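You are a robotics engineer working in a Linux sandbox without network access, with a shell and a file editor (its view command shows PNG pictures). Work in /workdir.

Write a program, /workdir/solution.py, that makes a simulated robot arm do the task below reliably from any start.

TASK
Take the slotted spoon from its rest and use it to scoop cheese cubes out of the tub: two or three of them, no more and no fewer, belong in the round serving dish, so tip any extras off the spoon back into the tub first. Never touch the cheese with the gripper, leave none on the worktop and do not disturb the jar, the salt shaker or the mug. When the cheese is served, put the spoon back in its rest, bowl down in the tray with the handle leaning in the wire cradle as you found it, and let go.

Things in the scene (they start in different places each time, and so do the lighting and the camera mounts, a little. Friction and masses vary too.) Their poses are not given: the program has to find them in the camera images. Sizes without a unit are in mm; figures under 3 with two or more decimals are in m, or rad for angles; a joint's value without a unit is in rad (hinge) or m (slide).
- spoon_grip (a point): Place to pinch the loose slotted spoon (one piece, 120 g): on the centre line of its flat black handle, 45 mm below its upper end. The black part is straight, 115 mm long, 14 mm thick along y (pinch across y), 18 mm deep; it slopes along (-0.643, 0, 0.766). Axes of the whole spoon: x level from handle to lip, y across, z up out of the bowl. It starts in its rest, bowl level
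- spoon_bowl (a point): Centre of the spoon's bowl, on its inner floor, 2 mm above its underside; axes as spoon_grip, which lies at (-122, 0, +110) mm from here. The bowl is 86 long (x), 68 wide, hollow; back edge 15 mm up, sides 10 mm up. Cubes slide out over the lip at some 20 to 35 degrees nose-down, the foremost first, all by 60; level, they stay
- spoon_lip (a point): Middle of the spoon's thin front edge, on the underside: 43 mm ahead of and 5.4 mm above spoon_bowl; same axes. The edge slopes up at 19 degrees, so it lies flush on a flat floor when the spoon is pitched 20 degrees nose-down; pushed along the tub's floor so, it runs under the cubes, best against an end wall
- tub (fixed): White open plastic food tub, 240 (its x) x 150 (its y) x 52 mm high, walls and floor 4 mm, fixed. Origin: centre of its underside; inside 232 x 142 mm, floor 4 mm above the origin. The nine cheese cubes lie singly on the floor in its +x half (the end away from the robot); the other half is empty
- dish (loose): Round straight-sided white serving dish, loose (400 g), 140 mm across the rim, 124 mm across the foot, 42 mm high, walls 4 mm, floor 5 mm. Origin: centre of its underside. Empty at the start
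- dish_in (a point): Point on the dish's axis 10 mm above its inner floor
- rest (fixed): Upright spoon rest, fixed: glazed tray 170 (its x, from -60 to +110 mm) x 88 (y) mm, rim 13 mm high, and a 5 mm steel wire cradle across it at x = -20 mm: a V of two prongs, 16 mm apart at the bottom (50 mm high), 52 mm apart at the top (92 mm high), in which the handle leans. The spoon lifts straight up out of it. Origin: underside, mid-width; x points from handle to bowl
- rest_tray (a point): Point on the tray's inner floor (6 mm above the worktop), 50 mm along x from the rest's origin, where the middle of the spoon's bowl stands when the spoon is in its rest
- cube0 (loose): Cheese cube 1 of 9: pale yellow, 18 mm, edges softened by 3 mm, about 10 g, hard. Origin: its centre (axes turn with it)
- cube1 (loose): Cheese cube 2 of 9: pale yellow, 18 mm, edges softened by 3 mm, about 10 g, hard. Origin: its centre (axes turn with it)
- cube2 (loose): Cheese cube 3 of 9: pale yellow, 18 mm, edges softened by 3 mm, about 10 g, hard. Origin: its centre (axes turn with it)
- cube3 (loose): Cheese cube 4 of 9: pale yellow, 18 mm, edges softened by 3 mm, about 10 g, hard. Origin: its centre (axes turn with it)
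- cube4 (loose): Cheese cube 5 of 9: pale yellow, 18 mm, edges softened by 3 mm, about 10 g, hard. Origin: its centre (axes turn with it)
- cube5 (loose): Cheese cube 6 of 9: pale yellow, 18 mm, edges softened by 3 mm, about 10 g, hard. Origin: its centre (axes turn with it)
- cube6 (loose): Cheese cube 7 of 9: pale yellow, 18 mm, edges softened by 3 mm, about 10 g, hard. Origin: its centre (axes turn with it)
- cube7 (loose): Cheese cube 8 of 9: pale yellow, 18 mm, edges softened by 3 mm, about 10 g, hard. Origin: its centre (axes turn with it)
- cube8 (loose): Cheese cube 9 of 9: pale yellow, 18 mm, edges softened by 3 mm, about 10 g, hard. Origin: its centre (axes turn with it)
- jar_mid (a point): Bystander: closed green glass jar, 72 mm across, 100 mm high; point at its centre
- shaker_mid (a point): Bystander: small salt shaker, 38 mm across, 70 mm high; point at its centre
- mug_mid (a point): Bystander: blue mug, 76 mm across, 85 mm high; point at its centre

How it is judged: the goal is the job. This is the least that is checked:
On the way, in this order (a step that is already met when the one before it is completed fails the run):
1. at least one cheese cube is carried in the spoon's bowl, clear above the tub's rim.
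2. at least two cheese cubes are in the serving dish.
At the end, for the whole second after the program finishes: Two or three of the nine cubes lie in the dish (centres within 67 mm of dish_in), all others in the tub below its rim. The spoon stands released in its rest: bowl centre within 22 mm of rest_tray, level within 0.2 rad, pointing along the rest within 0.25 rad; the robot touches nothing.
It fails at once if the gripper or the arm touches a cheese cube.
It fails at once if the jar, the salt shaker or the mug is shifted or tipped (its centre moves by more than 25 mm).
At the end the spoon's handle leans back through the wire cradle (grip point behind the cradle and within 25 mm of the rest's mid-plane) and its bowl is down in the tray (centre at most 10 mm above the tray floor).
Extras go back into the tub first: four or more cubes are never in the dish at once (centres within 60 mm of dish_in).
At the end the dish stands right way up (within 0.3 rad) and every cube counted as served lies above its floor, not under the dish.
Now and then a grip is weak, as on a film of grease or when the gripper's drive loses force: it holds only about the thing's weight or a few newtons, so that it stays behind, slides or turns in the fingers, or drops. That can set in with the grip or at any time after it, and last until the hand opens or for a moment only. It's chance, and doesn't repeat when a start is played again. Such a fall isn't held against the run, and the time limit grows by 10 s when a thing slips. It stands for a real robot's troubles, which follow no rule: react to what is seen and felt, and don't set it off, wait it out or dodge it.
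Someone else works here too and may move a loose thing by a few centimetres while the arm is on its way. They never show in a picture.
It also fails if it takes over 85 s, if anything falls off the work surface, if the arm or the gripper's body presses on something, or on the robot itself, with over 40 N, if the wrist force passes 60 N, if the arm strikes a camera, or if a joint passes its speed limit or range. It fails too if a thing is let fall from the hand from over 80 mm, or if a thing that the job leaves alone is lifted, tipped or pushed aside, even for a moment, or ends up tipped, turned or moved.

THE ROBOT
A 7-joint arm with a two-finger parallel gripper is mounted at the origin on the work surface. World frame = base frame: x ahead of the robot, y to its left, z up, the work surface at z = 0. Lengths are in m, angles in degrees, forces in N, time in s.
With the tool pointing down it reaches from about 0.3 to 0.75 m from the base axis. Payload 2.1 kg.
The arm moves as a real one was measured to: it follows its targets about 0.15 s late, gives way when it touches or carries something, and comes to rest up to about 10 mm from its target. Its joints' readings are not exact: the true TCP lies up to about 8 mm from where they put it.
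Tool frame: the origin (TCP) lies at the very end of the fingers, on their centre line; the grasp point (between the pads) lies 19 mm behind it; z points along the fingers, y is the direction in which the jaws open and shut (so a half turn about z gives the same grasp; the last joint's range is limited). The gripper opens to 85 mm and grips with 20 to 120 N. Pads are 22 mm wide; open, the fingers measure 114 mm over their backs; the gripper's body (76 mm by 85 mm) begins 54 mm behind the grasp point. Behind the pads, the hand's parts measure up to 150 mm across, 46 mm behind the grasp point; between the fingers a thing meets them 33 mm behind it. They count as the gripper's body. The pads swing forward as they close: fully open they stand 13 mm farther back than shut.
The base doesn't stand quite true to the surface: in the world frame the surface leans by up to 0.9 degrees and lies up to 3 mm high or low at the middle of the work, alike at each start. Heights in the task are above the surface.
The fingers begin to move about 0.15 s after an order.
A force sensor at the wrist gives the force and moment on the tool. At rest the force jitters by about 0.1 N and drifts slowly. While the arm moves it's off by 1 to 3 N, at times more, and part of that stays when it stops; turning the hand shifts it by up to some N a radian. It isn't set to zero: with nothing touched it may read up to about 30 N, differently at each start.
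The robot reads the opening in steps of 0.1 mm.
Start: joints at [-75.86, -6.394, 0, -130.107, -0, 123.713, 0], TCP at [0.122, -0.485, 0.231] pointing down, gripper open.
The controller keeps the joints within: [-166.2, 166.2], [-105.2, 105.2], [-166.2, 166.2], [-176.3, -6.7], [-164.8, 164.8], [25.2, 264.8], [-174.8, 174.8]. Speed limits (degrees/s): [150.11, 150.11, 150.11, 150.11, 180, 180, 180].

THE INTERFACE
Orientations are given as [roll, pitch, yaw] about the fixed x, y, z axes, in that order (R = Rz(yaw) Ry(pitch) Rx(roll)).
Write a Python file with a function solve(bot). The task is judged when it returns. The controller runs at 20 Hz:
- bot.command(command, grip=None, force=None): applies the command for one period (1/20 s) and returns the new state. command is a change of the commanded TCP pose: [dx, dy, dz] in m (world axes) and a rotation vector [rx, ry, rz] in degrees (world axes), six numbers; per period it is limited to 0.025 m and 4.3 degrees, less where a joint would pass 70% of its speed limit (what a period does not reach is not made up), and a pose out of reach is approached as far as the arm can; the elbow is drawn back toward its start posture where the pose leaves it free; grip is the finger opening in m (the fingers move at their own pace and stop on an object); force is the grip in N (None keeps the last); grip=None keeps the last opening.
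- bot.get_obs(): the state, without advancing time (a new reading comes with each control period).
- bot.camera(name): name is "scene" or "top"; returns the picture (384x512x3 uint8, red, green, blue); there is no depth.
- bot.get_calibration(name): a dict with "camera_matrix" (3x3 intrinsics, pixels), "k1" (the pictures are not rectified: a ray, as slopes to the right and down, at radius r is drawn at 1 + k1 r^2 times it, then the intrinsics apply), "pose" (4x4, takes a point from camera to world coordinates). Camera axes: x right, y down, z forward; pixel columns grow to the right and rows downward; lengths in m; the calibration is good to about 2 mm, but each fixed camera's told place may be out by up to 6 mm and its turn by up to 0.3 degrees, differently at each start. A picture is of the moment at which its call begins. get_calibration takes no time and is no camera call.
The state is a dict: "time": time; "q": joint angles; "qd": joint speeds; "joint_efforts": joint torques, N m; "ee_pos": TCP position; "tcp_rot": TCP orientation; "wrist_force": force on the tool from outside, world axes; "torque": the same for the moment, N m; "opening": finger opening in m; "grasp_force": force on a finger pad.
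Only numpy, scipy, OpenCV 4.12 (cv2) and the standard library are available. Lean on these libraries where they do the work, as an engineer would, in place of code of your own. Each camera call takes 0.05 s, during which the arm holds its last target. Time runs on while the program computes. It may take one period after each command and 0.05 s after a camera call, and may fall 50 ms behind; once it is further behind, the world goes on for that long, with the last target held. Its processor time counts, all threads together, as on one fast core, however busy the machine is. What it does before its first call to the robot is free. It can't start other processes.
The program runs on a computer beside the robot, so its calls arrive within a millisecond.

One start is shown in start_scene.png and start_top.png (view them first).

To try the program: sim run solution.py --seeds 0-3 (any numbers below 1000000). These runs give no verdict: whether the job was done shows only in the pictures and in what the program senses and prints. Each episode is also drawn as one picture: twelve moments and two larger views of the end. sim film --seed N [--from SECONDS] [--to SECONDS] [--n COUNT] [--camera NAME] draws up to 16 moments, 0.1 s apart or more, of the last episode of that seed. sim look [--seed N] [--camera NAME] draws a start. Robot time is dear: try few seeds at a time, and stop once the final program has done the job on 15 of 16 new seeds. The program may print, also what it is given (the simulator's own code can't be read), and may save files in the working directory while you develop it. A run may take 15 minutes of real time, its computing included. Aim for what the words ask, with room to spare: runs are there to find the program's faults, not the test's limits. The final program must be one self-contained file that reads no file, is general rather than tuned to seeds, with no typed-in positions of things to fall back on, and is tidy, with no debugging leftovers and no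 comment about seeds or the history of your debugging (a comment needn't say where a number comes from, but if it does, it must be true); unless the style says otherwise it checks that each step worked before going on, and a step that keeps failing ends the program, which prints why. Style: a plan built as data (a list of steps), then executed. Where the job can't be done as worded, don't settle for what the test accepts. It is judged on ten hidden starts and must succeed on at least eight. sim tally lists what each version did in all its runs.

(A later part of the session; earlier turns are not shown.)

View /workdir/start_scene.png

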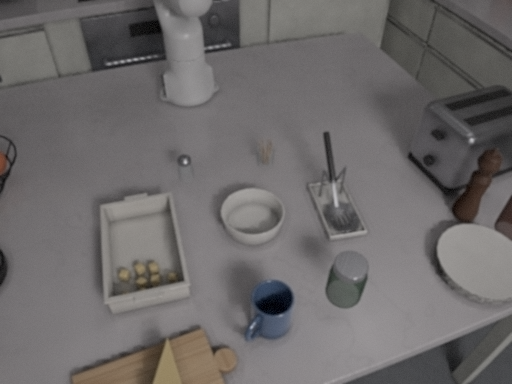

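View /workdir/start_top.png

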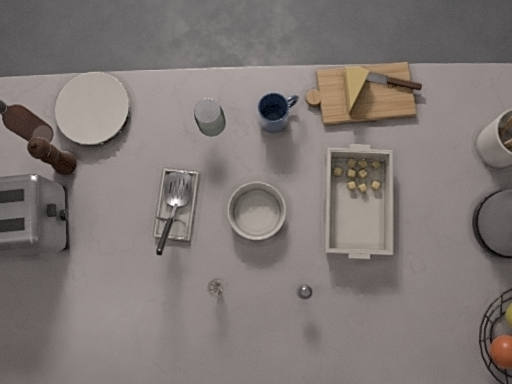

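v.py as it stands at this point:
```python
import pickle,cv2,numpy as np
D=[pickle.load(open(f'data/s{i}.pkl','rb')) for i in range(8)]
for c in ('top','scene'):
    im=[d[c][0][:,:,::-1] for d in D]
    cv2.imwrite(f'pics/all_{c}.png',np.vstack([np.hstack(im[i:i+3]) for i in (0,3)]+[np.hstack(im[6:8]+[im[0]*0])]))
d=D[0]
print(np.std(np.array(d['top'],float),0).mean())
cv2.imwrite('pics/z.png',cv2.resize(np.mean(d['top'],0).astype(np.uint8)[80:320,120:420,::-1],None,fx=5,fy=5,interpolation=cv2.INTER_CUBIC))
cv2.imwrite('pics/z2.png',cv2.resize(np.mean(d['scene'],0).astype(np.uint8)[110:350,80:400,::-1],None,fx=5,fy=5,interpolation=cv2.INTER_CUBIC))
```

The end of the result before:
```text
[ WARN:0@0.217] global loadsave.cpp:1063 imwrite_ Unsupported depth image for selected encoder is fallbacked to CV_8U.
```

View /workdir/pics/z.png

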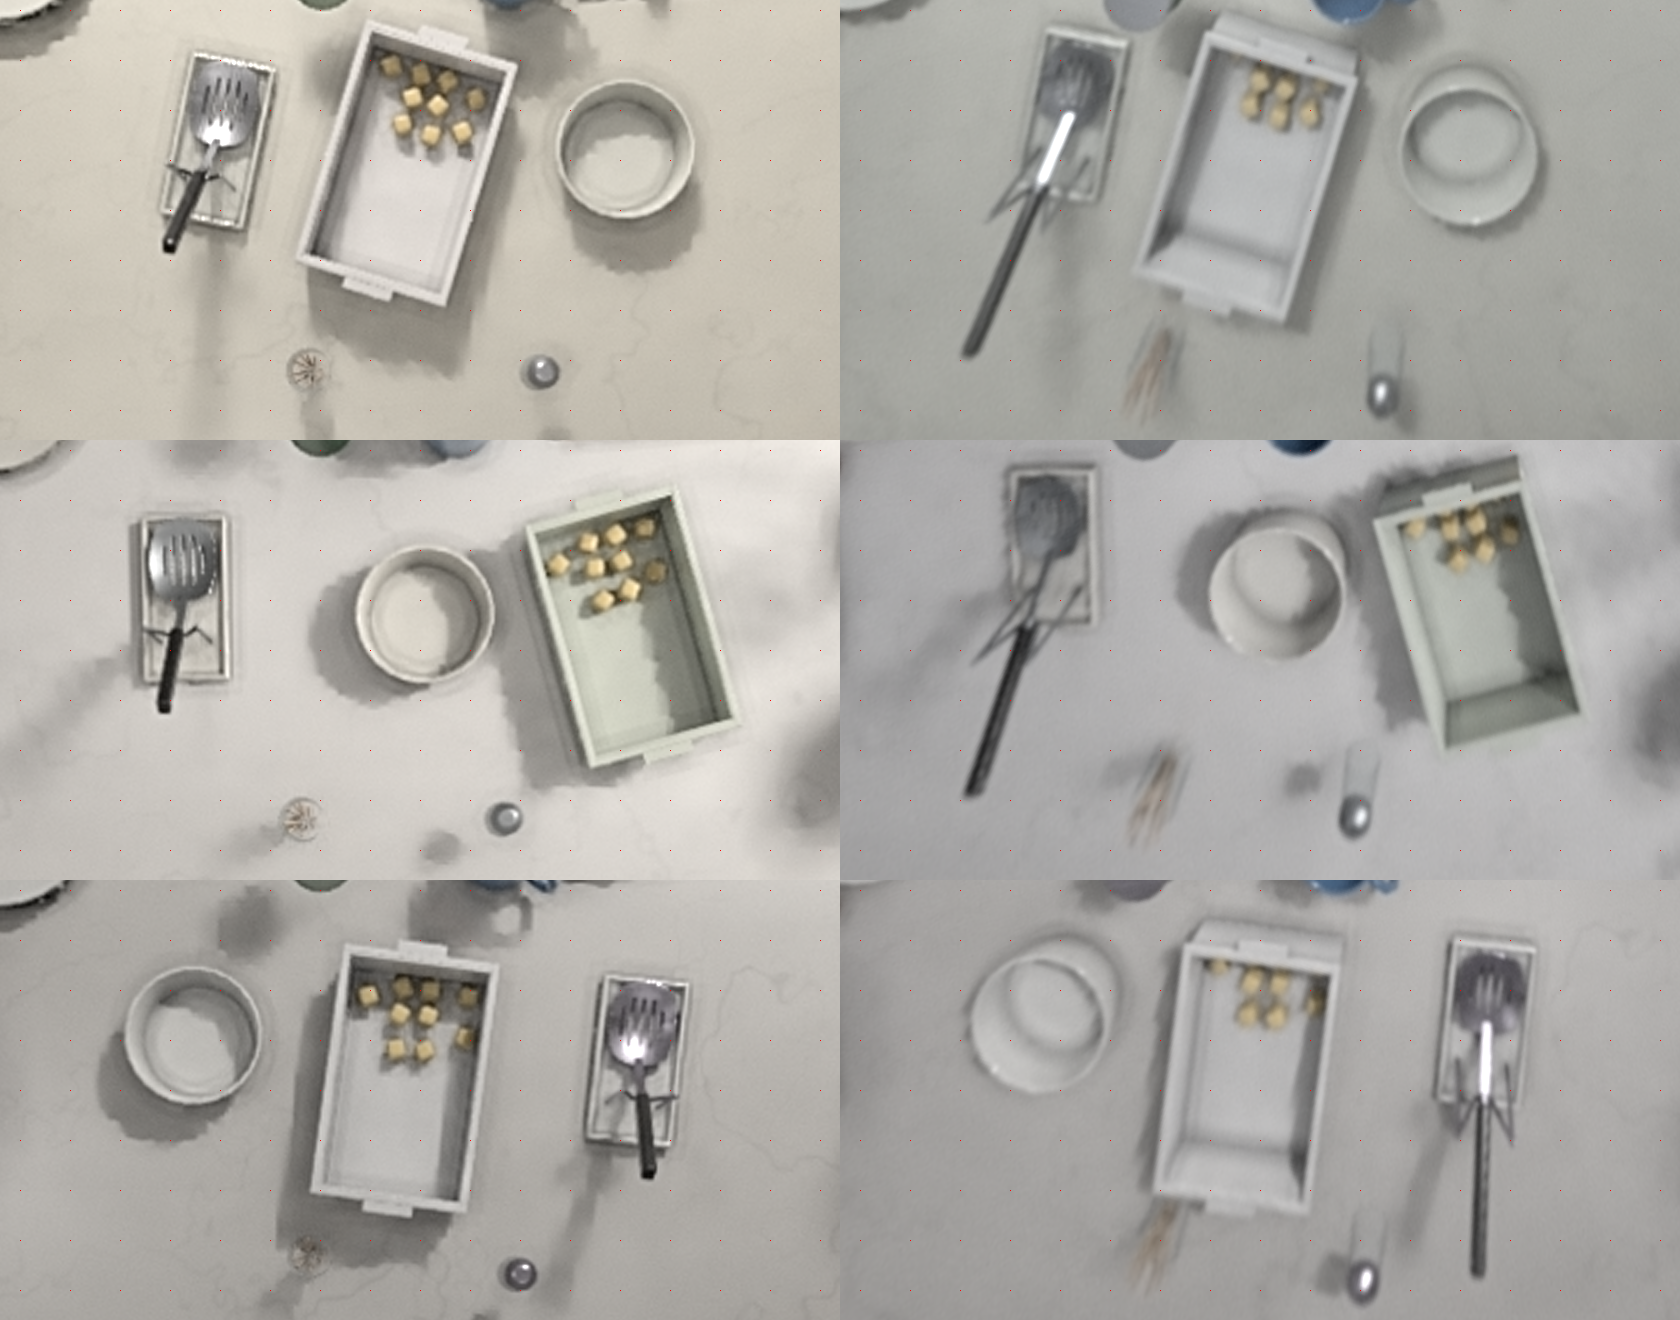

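```bash
cd /workdir; cat > vis.py <<'E'
import cv2
import numpy as np
from scipy.ndimage import map_coordinates
from scipy.optimize import least_squares, minimize
from scipy.spatial.transform import Rotation

cv2.setNumThreads(1)
UP = np.array([0.0, 0.0, 1.0])
WORK_X, WORK_Y = (0.30, 0.80), (-0.45, 0.45)

def rot(yaw=0.0, pitch=0.0, roll=0.0):
    return Rotation.from_euler("xyz", [roll, pitch, yaw], degrees=True).as_matrix()

def frame(pos=(0, 0, 0), R=np.eye(3)):
    T = np.eye(4)
    T[:3, :3], T[:3, 3] = R, pos
    return T

def apply(T, points):
    return np.asarray(points) @ T[:3, :3].T + T[:3, 3]

def flat(x, y, yaw=0.0):
    return frame((x, y, 0), rot(yaw))

class Camera:
    def __init__(self, cal):
        self.K, self.k1, self.pose = np.array(cal["camera_matrix"]), cal["k1"], np.array(cal["pose"])

    def project(self, points, pose=None):
        pose = self.pose if pose is None else pose
        local = (points - pose[:3, 3]) @ pose[:3, :3]
        slope = local[..., :2] / local[..., 2:]
        slope = slope * (1 + self.k1 * (slope ** 2).sum(-1, keepdims=True))
        return slope * np.diag(self.K)[:2] + self.K[:2, 2]

    def sample(self, image, points):
        uv = self.project(points)
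        return map_coordinates(image, [uv[..., 1], uv[..., 0]], order=1, mode="nearest")

    def rectify(self, image, grid):
        uv = self.project(grid).astype(np.float32)
        return cv2.remap(image, uv[..., 0], uv[..., 1], cv2.INTER_LINEAR, borderMode=cv2.BORDER_REPLICATE)

def plane_grid(xs, ys, z, step):
    x, y = np.meshgrid(np.arange(*xs, step), np.arange(*ys, step), indexing="ij")
    return np.stack([x, y, np.full_like(x, z)], -1)

def log_gray(image):
    return np.log(image.mean(2) + 8).astype(np.float32)

def box_rim(x0, x1, half, z, flank):
    corners = np.array([[x0, -half, z], [x1, -half, z], [x1, half, z], [x0, half, z]])
    points, normals = [], []
    for a, b in zip(corners, np.roll(corners, -1, 0)):
        length = np.linalg.norm(b - a)
        for s in np.arange(0.006, length - 0.004, 0.003):
            points.append(a + (b - a) * s / length)
            normals.append(np.cross(b - a, UP) / length)
    return np.array(points), np.array(normals) * flank

def round_rim(radius, z, flank):
    angle = np.linspace(0, 2 * np.pi, 120, endpoint=False)
    normals = np.stack([np.cos(angle), np.sin(angle), 0 * angle], 1)
    return normals * radius + UP * z, normals * flank

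RIMS = {"tub": box_rim(-0.1205, 0.1205, 0.0755, 0.052, 0.007),
        "dish": round_rim(0.068, 0.042, 0.0045),
        "rest": box_rim(-0.058, 0.108, 0.042, 0.013, 0.0045)}

def rim_score(cam, gray, rim, pose):
    points, flank = rim
    mid, outer, inner = cam.sample(gray, apply(flat(*pose), np.stack([points, points + flank, points - flank])))
    return np.mean(np.tanh((mid - outer) / 0.1) + np.tanh((mid - inner) / 0.1)) / 2

def search_rim(cam, gray, rim, yaws, xs=WORK_X, ys=WORK_Y, step=0.002):
    points, flank = rim
    grid = plane_grid(xs, ys, points[0, 2], step)
    view = cam.rectify(gray, grid)
    ridge = np.tanh((view - cv2.GaussianBlur(view, (0, 0), 2.5)) / 0.03)
    found = []
    for yaw in yaws:
        cells = np.stack([points, points + flank, points - flank]) @ rot(yaw).T[:, :2] / step
        low = np.floor(cells.min((0, 1)))
        cells = np.rint(cells - low).astype(int)
        kernel = np.zeros(cells.max((0, 1)) + 1, np.float32)
        for ring, weight in zip(cells, (1, -0.5, -0.5)):
            np.add.at(kernel, tuple(ring.T), weight)
        _, score, _, (col, row) = cv2.minMaxLoc(cv2.matchTemplate(ridge, kernel, cv2.TM_CCORR))
        found.append((score, *(grid[row, col, :2] - low * step), yaw))
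    return np.array(max(found)[1:])

def climb(score, start, steps):
    start, steps = np.array(start, float), np.array(steps, float)
    simplex = np.vstack([np.zeros(len(start)), np.eye(len(start))])
    best = minimize(lambda u: -score(start + u * steps), simplex[0], method="Nelder-Mead",
                    options={"initial_simplex": simplex, "xatol": 0.05, "fatol": 1e-3, "maxfev": 60 * len(start)})
    return start + best.x * steps, -best.fun
E
cat > t1.py <<'E'
from vis import *
import pickle,time
D=[pickle.load(open(f'data/s{i}.pkl','rb')) for i in range(8)]
for d in D:
  t=time.time()
  for n,rim in RIMS.items():
    out=[]
    for c in('top','scene'):
        cam=Camera(d[c+'_cal']); g=log_gray(np.mean(d[c][:2],0))
        if c=='top': p=search_rim(cam,g,rim,[0] if n=='dish' else np.arange(-45,46,3))
        else:
            r=np.abs(rim[0][:,:2]).max()+.05
            p=search_rim(cam,g,rim,[p[2]],(p[0]-r,p[0]+r),(p[1]-r,p[1]+r))
        p,s=climb(lambda p:rim_score(cam,g,rim,p),p,[.002,.002,1 if n!='dish' else 0]); out.append((p,s))
    print(n,np.round(out[0][0],4),round(out[0][1],2),np.round((out[1][0]-out[0][0])*[1e3,1e3,1],1),round(out[1][1],2))
  print(time.time()-t)
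E
python3 t1.py
```

```text
tub [ 5.99100e-01  1.48000e-02 -1.70771e+01] 0.91 [-12.8   0.8   0.1] 0.77
dish [ 0.6152 -0.2061  0.    ] 0.82 [-14.9  -0.3   0. ] 0.61
rest [  0.6045   0.2144 -11.3983] 0.9 [-10.4   2.   -0. ] 0.64
0.15784406661987305
tub [ 0.5751 -0.2136 15.4671] 0.84 [  5.  -10.7   0.1] 0.63
dish [ 0.5889 -0.0059  0.    ] 0.8 [  6.2 -10.2   0. ] 0.49
rest [0.5865 0.2412 1.4171] 0.81 [  9.  -11.8  -0.1] 0.6
0.1473100185394287
tub [  0.584    0.2153 -13.9919] 0.92 [-4.8  1.5 -0.1] 0.68
dish [ 0.6055 -0.2126  0.    ] 0.86 [-8.7  4.5  0. ] 0.58
rest [ 5.8440e-01  6.0000e-03 -8.2994e+00] 0.93 [-6.8  3.1  0.1] 0.65
0.14525270462036133
tub [ 0.5687 -0.2262  2.5936] 0.81 [-1.1  5.4  0.1] 0.7
dish [ 0.6074 -0.0149  0.    ] 0.76 [-0.   5.1  0. ] 0.47
rest [0.567  0.2084 0.3979] 0.77 [3.2 2.4 0. ] 0.45
0.14275169372558594
tub [  0.6144   0.2183 -14.9401] 0.82 [-0.4  4.   0.6] 0.63
dish [ 0.5935 -0.2233  0.    ] 0.66 [-3.   0.2  0. ] 0.54
rest [ 6.0880e-01  8.0000e-04 -1.1375e+00] 0.75 [-1.1  2.7  0.5] 0.52
0.14637160301208496
tub [ 0.5633  0.0145 -7.4982] 0.91 [ 0.1 -2.7  0.2] 0.74
dish [0.6088 0.2277 0.    ] 0.77 [ 1.1 -2.6  0. ] 0.46
rest [ 0.5626 -0.2238 -6.5491] 0.9 [-1.4 -3.1  0.5] 0.7
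0.1475675106048584
tub [ 0.6004 -0.0112 -4.3981] 0.82 [2.5 2.6 0.2] 0.66
dish [0.5912 0.2147 0.    ] 0.74 [4.4 3.5 0. ] 0.39
rest [ 0.6203 -0.2173  8.0639] 0.85 [ 0.5  3.2 -0.1] 0.68
0.15062546730041504
tub [ 6.0820e-01 -2.1000e-03 -9.6992e+00] 0.89 [-2.1  5.  -0.1] 0.74
dish [ 0.5799 -0.2098  0.    ] 0.75 [-5.9  5.   0. ] 0.56
rest [ 0.5963  0.2299 -4.72  ] 0.82 [ 2.1  5.4 -0.8] 0.54
0.14859724044799805
```

```bash
cd /workdir; cat > fk.py <<'E'
from vis import *
def fk(q):
    T=np.eye(4)
    for (a,d,al),th in zip([(0,.333,0),(0,0,-90),(0,.316,90),(.0825,0,90),(-.0825,.384,-90),(0,0,90),(.088,.107,90)],q):
        T=T@frame((a,0,0),rot(roll=al))@frame((0,0,d),rot(th))
    return T
q0=[-75.86,-6.394,0,-130.107,0,123.713,0]
L=fk(q0)[2,3]-.231; print(L, fk(q0))
def ik(T):
    def r(u):
        F=fk([u[0],u[1],u[6],*u[2:6]])@frame((0,0,L))
        return np.r_[F[:3,3]-T[:3,3],.3*Rotation.from_matrix(F[:3,:3].T@T[:3,:3]).as_rotvec(),u[6]*1e-5]
    s=least_squares(r,[0,0,-130,0,130,0,0.]); return s.x.round(),np.abs(s.fun[:6]).max().round(4)
for t in (15,25,35):
  G=frame((-.1355,0,.126),rot(0,-t,180))@frame((0,0,.019))
  print('t',t)
  for lip,yaw,p in [((.63,0,.013),0,0),((.63,0,.11),0,0),((.52,0,.11),0,0),((.52,0,.004),0,20),((.73,.2,.004),-15,20),((.73,.2,.1),-15,0),((.63,.23,.03),20,50),((.63,.23,.03),20,60),((.67,.2,.03),-15,40)]:
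    print(lip,p,*ik(frame(lip,rot(yaw,p))@frame((-.043,0,-.0054))@G))
E
python3 fk.py
```

```text
0.17371503790005186 [[ 2.44292051e-01 -9.69701704e-01 -4.04196047e-16  1.22147928e-01]
 [-9.69701704e-01 -2.44292051e-01 -2.63463487e-16 -4.84858405e-01]
 [ 1.38576988e-16  4.41326791e-16 -1.00000000e+00  4.04715038e-01]
 [ 0.00000000e+00  0.00000000e+00  0.00000000e+00  1.00000000e+00]]
t 15
(0.63, 0, 0.013) 0 [   0.   -8. -158.    0.  166.    0.   -0.] 0.0
(0.63, 0, 0.11) 0 [   0.  -22. -154.    0.  147.    0.   -0.] 0.0
(0.52, 0, 0.11) 0 [   0.  -47. -171.    0.  139.    0.   -0.] 0.0
(0.52, 0, 0.004) 20 [   0.  -15. -150.    0.  130.    0.    0.] 0.0
(0.73, 0.2, 0.004) 20 [ 20.  26. -96.   3. 118.  33.   0.] 0.0
(0.73, 0.2, 0.1) 0 [  26.    7. -122.  -15.  139.   52.    0.] 0.0
(0.63, 0.23, 0.03) 50 [ 20.  61. -27.  -0.  56.   0.   0.] 0.0148
(0.63, 0.23, 0.03) 60 [ 20.  62. -27.   0.  54.   0.  -0.] 0.0571
(0.67, 0.2, 0.03) 40 [ 14.  41. -63.  12.  82.  29.  -0.] 0.0
t 25
(0.63, 0, 0.013) 0 [   0.   -8. -165.    0.  183.   -0.   -0.] 0.0
(0.63, 0, 0.11) 0 [   0.  -26. -162.    0.  162.    0.   -0.] 0.0
(0.52, 0, 0.11) 0 [   0.  -55. -180.   -0.  150.    0.    0.] 0.0
(0.52, 0, 0.004) 20 [   0.  -21. -159.    0.  142.    0.   -0.] 0.0
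(0.73, 0.2, 0.004) 20 [  22.   21. -106.   -4.  131.   39.   -0.] 0.0
(0.73, 0.2, 0.1) 0 [  27.    5. -127.  -32.  147.   67.    0.] 0.0
(0.63, 0.23, 0.03) 50 [ 20.  47. -51.   0.  73.   0.  -0.] 0.0
(0.63, 0.23, 0.03) 60 [ 20.  61. -27.  -0.  59.   0.   0.] 0.0334
(0.67, 0.2, 0.03) 40 [ 16.  31. -79.   8.  97.  30.  -0.] 0.0
t 35
(0.63, 0, 0.013) 0 [   0.   -3. -171.    0.  202.    0.   -0.] 0.0
(0.63, 0, 0.11) 0 [   0.  -26. -170.   -0.  178.    0.   -0.] 0.0
(0.52, 0, 0.11) 0 [   0.  -62. -188.   -0.  161.    0.    0.] 0.0
(0.52, 0, 0.004) 20 [   0.  -26. -167.    0.  156.    0.    0.] 0.0
(0.73, 0.2, 0.004) 20 [  23.   17. -115.  -15.  143.   49.   -0.] 0.0
(0.73, 0.2, 0.1) 0 [  28.    4. -131.  -53.  151.   87.   -0.] 0.0
(0.63, 0.23, 0.03) 50 [ 20.  33. -75.   0.  92.   0.   0.] 0.0
(0.63, 0.23, 0.03) 60 [ 20.  61. -27.   0.  64.   0.   0.] 0.0106
(0.67, 0.2, 0.03) 40 [ 18.  23. -92.   3. 111.  32.  -0.] 0.0
```

```bash
cd /workdir; cat > mk.sh <<'E'
#!/bin/bash
# usage: mk.sh out part...
out=$1; shift; cat "$@" > $out
E
chmod +x mk.sh; cat > e1.py <<'E'

import pickle
LOG={'s':[],'im':[]}
class Arm:
    def __init__(s,bot):
        s.bot=bot; s.st=bot.get_obs(); s.cmd=s.pose(); s.des=s.pose(); s.bias=np.zeros(6); s.tag=''
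    def pose(s): return frame(s.st['ee_pos'],Rotation.from_euler('xyz',s.st['tcp_rot'],degrees=True).as_matrix())
    def send(s,T,grip=None,force=None):
        s.des=T
        C=frame(T[:3,3]+s.bias[:3],Rotation.from_rotvec(s.bias[3:],degrees=True).as_matrix()@T[:3,:3])
        s.st=s.bot.command(list(diff(C,s.cmd)),grip=grip,force=force); s.cmd=C
        LOG['s'].append(dict(s.st,des=T,cmd=C,tag=s.tag))
    def move(s,T,dur,tool=np.eye(4),stop=None):
        A=s.des@tool; d=diff(T,A); n=int(dur*20); inv=np.linalg.inv(tool)
        for i in range(1,n+1):
            u=i/n; u=u*u*(3-2*u)
            s.send(frame(A[:3,3]+u*d[:3],Rotation.from_rotvec(u*d[3:],degrees=True).as_matrix()@A[:3,:3])@inv)
            if stop and stop(): return True
    def wait(s,t,gain=0,**k):
        for i in range(int(t*20)):
            if i>4: s.bias+=gain*diff(s.des,s.pose())
            s.send(s.des,**k)
    def snap(s,name):
        LOG['im'].append(dict(name=name,st=s.st,top=s.bot.camera('top'),scene=s.bot.camera('scene')))
        print(name,round(s.st['time'],2),(diff(s.pose(),s.des)*[1e3,1e3,1e3,1,1,1]).round(1),s.st['wrist_force'].round(1),s.st['torque'].round(3),s.st['opening'],round(s.st['grasp_force'],1),s.st['q'].round())
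def diff(A,B): return np.r_[A[:3,3]-B[:3,3],Rotation.from_matrix(A[:3,:3]@B[:3,:3].T).as_rotvec(degrees=True)]
def solve(bot):
  np.set_printoptions(suppress=True,linewidth=200)
  try:
    a=Arm(bot); a.snap('start'); LOG['cal']={c:bot.get_calibration(c) for c in('top','scene')}
    cam=Camera(LOG['cal']['top']); g=log_gray(LOG['im'][0]['top']); P={}
    for n,rim in RIMS.items():
        p=search_rim(cam,g,rim,[0] if n=='dish' else np.arange(-45,46,3))
        P[n]=flat(*climb(lambda p:rim_score(cam,g,rim,p),p,[.002,.002,1 if n!='dish' else 0])[0])
    S=P['rest']@frame((.05,0,.008))
    G=frame((-.1355,0,.126),rot(0,-20,180))@frame((0,0,.019))
    a.move(frame((0,0,.1))@S@G@frame((0,0,-.03)),2.5); a.wait(.6); a.snap('high')
    a.move(S@G@frame((0,0,-.06)),1); a.wait(.5); a.snap('hover'); a.wait(1,.15,grip=.05); a.snap('hover2')
    a.move(S@G,1); a.wait(1,.15); a.snap('at')
    a.wait(1,grip=0,force=80); a.snap('closed')
    lip=np.linalg.inv(G)@frame((.043,0,.0034))
    a.move(frame((0,0,.11))@a.des,1.2); a.wait(1,.15); a.snap('lifted')
    T=P['tub']
    a.move(T@frame((0,0,.12),rot(0,20)),2,lip); a.wait(1,.15); a.snap('over')
    a.move(T@frame((-.01,0,.03),rot(0,21)),1,lip); a.wait(1,.15); a.snap('low')
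    f0=a.st['wrist_force']; a.tag='down'
    a.move(T@frame((-.01,0,-.015),rot(0,21)),3,lip,lambda:a.st['wrist_force'][2]-f0[2]>4); a.wait(.5); a.snap('touch')
    z=(a.des@lip)[2,3]; print(z,(a.pose()@lip)[2,3]); a.tag='push'
    a.move(T@frame((.06,0,z),rot(0,21)),1.5,lip); a.snap('mid')
    a.move(T@frame((.135,0,z),rot(0,21)),3,lip,lambda:a.st['wrist_force'][0]-f0[0]<-9); a.wait(.3); a.snap('wall')
    p=apply(np.linalg.inv(T),(a.pose()@lip)[:3,3]); print(p); a.tag='level'
    a.move(T@frame((p[0]-.002,0,z+.022),rot(0,-5)),1.5,lip); a.snap('level')
    a.move(T@frame((p[0]-.02,0,.09),rot(0,-3)),1.2,lip); a.wait(.5); a.snap('up')
    a.move(T@frame((.04,0,.05),rot(0,10)),1.2,lip); a.wait(.5); a.snap('t10')
    for pt in range(16,50,3):
        a.move(T@frame((.04,0,.04),rot(0,pt)),.4,lip); a.wait(.4); a.snap(f't{pt}')
    a.move(frame((0,0,.12))@S@G,2); a.wait(1,.15); a.snap('back')
    a.move(S@G,1.5); a.wait(.5); a.snap('set'); a.wait(1,grip=.06); a.move(a.des@frame((0,0,-.08)),1); a.wait(.5); a.snap('end')
  finally: pickle.dump(LOG,open('data/e1.pkl','wb'))
E
./mk.sh x.py vis.py e1.py; sim run x.py --seeds 7
```

```text
seed 7: ran (48.78 s, 0.17 s of it while the program computed)
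  peaks (forces smoothed over 0.04 s; joint_speed as a share of its limit): {'wrist_N': 20.96, 'joint_speed': 0.6}
  printed:
    start 0.0 [0. 0. 0. 0. 0. 0.] [ 2.  -6.8  0.8] [-0.168 -0.052 -0.052] 0.085386 0.0 [ -76.   -6.    0. -130.    0.  124.   -0.]
    high 3.33 [-3.9 -4.   0.5 -0.6  0.6  0.3] [ 1.  -6.4  0.7] [-0.026  0.44  -0.13 ] 0.085386 0.0 [ -20.  -12.   47. -136.   -4.  144.   35.]
    hover 4.92 [-3.6 -4.2 -0.7 -0.8  1.2  0.2] [ 1.  -6.4  0.9] [-0.019  0.417 -0.128] 0.085386 0.0 [  -4.   -2.   31. -140.  -21.  152.   50.]
    hover2 6.03 [ 0.5  0.2 -0.5  0.  -0.1 -0.1] [ 1.  -6.4  0.6] [-0.037  0.463 -0.121] 0.050008000000000004 0.0 [   5.   -2.   23. -140.  -23.  154.   52.]
    at 8.12 [ 1.3  0.3  0.1  0.1 -0.5 -0.3] [ 0.9 -6.3  0.6] [-0.04   0.48  -0.132] 0.050008000000000004 0.0 [  17.    8.    8. -137.  -34.  160.   61.]
    closed 9.22 [ 0.8  3.3  0.2  0.4 -0.3 -0.5] [ 0.8 -5.   0.7] [0.366 0.555 0.055] 0.012369000000000002 78.4 [  21.    8.    4. -137.  -33.  161.   60.]
    lifted 11.53 [-0.1 -0.1  1.6 -0.2  0.1  0. ] [ 1.1 -6.5 -0.5] [-0.038  0.654 -0.128] 0.012369000000000002 78.0 [  24.   -4.    3. -134.  -19.  146.   46.]
    over 14.62 [ 0.2  0.1 -0.7  0.   0.3  0. ] [ 1.3 -6.4 -0.6] [-0.119  0.048 -0.079] 0.012369000000000002 78.1 [  12.  -11.   -9. -128.   -2.  117.   13.]
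    low 16.73 [ 2.2  0.  -2.9 -0.   0.1 -0. ] [ 1.5 -6.3 -0.4] [-0.123  0.019 -0.079] 0.012369000000000002 78.1 [   8.   -6.   -5. -136.   -0.  129.   12.]
    touch 19.62 [-1.   0.5 10.3  0.2 -1.4  0. ] [ 0.2 -6.3  4.6] [-0.184 -0.131 -0.089] 0.012369000000000002 78.6 [   5.   -5.   -3. -140.    0.  136.   12.]
    -0.00879333333333332 0.004454770655213547
    mid 21.23 [-0.9  0.3  7.4  0.  -3.3 -0. ] [ 0.6 -6.   3.6] [-0.123 -0.047 -0.073] 0.012369000000000002 78.5 [   3.    5.   -3. -128.    1.  136.   10.]
    wall 23.52 [-13.8   2.1  14.1   0.1  -1.3   0. ] [-9.3 -5.  12.3] [ 0.227  2.939 -0.021] 0.012369000000000002 79.7 [   2.   12.   -2. -118.    1.  130.    9.]
    [0.10156932 0.00065688 0.00799995]
    level 25.12 [-1.4 -1.7  3.9  0.1  0.5  0.8] [ 0.6 -6.2 -0.6] [ 0.092  0.735 -0.117] 0.012369000000000002 78.2 [   7.    4.  -11. -150.  -39.  178.   44.]
    up 26.93 [ 5.1  3.6 -2.   1.1 -1.9  0.1] [ 1.3 -6.5 -0.9] [ 0.036  0.873 -0.14 ] 0.012369000000000002 78.1 [  10.  -10.   -9. -152.  -19.  166.   28.]
    t10 28.73 [-0.5  1.4  1.7  0.7 -2.6 -0. ] [ 1.2 -6.4 -0.9] [-0.055  0.5   -0.101] 0.012369000000000002 78.1 [   9.  -10.   -7. -146.   -5.  148.   16.]
    t16 29.62 [ 1.1  0.9 -0.1  0.4 -2.6 -0. ] [ 0.9 -6.5 -0.6] [-0.076  0.347 -0.097] 0.012369000000000002 78.1 [   8.   -5.   -6. -137.   -2.  139.   13.]
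    t19 30.52 [ 0.7  0.4  0.7  0.2 -2.7 -0. ] [ 1.3 -6.4 -0.7] [-0.102  0.22  -0.09 ] 0.012369000000000002 78.1 [   7.   -3.   -5. -132.   -0.  134.   12.]
    t22 31.43 [ 1.  -0.1  0.5  0.  -2.8 -0. ] [ 1.2 -6.4 -0.6] [-0.123  0.137 -0.091] 0.012369000000000002 78.1 [   6.    0.   -4. -127.    0.  128.   11.]
    t25 32.33 [ 1.2 -0.4  0.3 -0.1 -2.8 -0.1] [ 1.1 -6.3 -0.7] [-0.135  0.037 -0.075] 0.012369000000000002 78.1 [   4.    3.   -4. -122.    1.  123.   10.]
    t28 33.23 [ 1.6 -0.7  0.2 -0.2 -2.9 -0. ] [ 1.1 -6.4 -0.6] [-0.148 -0.047 -0.073] 0.012236 81.6 [   3.    6.   -3. -116.    2.  118.    9.]
    t31 34.12 [ 1.8 -1.   0.1 -0.3 -2.9 -0. ] [ 1.1 -6.5 -0.2] [-0.17  -0.152 -0.066] 0.012236 84.1 [   2.   10.   -3. -110.    2.  112.    9.]
    t34 35.02 [ 2.  -1.1 -0.  -0.5 -3.  -0. ] [ 1.2 -6.3 -0.4] [-0.189 -0.256 -0.054] 0.012236 84.0 [   1.   14.   -2. -104.    2.  107.    8.]
    t37 35.92 [ 2.2 -1.3 -0.2 -0.5 -3.   0. ] [ 1.2 -6.4 -0.2] [-0.214 -0.346 -0.049] 0.012236 84.1 [  1.  18.  -1. -97.   3. 101.   8.]
    t40 36.83 [ 2.3 -1.4 -0.4 -0.6 -3.   0. ] [ 1.  -6.4 -0.4] [-0.209 -0.445 -0.038] 0.012236 84.1 [ -0.  22.  -1. -90.   3.  96.   8.]
    t43 37.73 [ 2.3 -1.4 -0.7 -0.7 -3.   0.1] [ 1.8 -6.4 -0.4] [-0.223 -0.533 -0.024] 0.012236 84.1 [ -1.  27.  -0. -82.   3.  90.   8.]
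    t46 38.62 [ 2.4 -1.4 -0.8 -0.8 -3.   0.1] [ 1.8 -6.6 -0.3] [-0.247 -0.621 -0.013] 0.012236 84.1 [ -2.  33.   0. -73.   3.  83.   8.]
    t49 39.52 [ 2.4 -1.4 -1.  -0.7 -2.9  0.3] [ 1.7 -6.7 -0.6] [-0.26  -0.697  0.012] 0.012236 84.1 [ -2.  40.   1. -61.   3.  75.   8.]
    back 42.62 [ 1.7  1.6  0.7  0.4 -0.5  0.1] [ 1.  -6.4 -0.6] [-0.039  0.693 -0.136] 0.012236 84.1 [  17.   -5.   11. -134.  -17.  146.   45.]
    set 44.73 [-3.4  0.3  7.9 -0.2 -0.9  0.3] [ 2.  -3.5  0.3] [0.963 0.225 0.374] 0.012236 84.2 [  21.    7.    4. -139.  -33.  160.   60.]
    end 47.33 [ 5.  -1.3  4.   0.2 -2.2 -0.8] [ 1.2 -6.4  0.8] [-0.026  0.513 -0.132] 0.059983 0.0 [  27.   -5.    1. -141.  -26.  153.   55.]
seed 7 drawn, picture: /workdir/pics/film_9_7.png
1 run
```

View /workdir/pics/film_9_7.png

```bash
cd /workdir; cat > sheet.py <<'E'
import pickle,sys
from vis import *
L=pickle.load(open(sys.argv[1],'rb')); names=sys.argv[2].split(',')
tiles=[]
for i,s in enumerate(L['im']):
    if s['name'] not in names and str(i) not in names: continue
    for c in('top','scene'):
        cam=Camera(L['cal'][c]); p=s['st']['ee_pos']+[.05,0,-.04]; u,v=cam.project(p)
        t=cv2.warpAffine(s[c][:,:,::-1],np.array([[1,0,-u+50],[0,1,-v+60]])*(4 if c=='top' else 3)+[[0,0,0],[0,0,0]]+np.array([[0,0,50],[0,0,40]])*(c=='scene'),(400,440),flags=cv2.INTER_CUBIC)
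        t=cv2.convertScaleAbs(t,alpha=1.4)
        cv2.putText(t,s['name'],(5,20),0,.6,(0,0,255),2); tiles.append(t)
while len(tiles)%4: tiles.append(tiles[0]*0)
cv2.imwrite('pics/z.png',np.vstack([np.hstack(tiles[i:i+4]) for i in range(0,len(tiles),4)]))
E
python3 sheet.py data/e1.pkl hover2,at,closed,lifted,touch,mid,wall,up
```

View /workdir/pics/z.png

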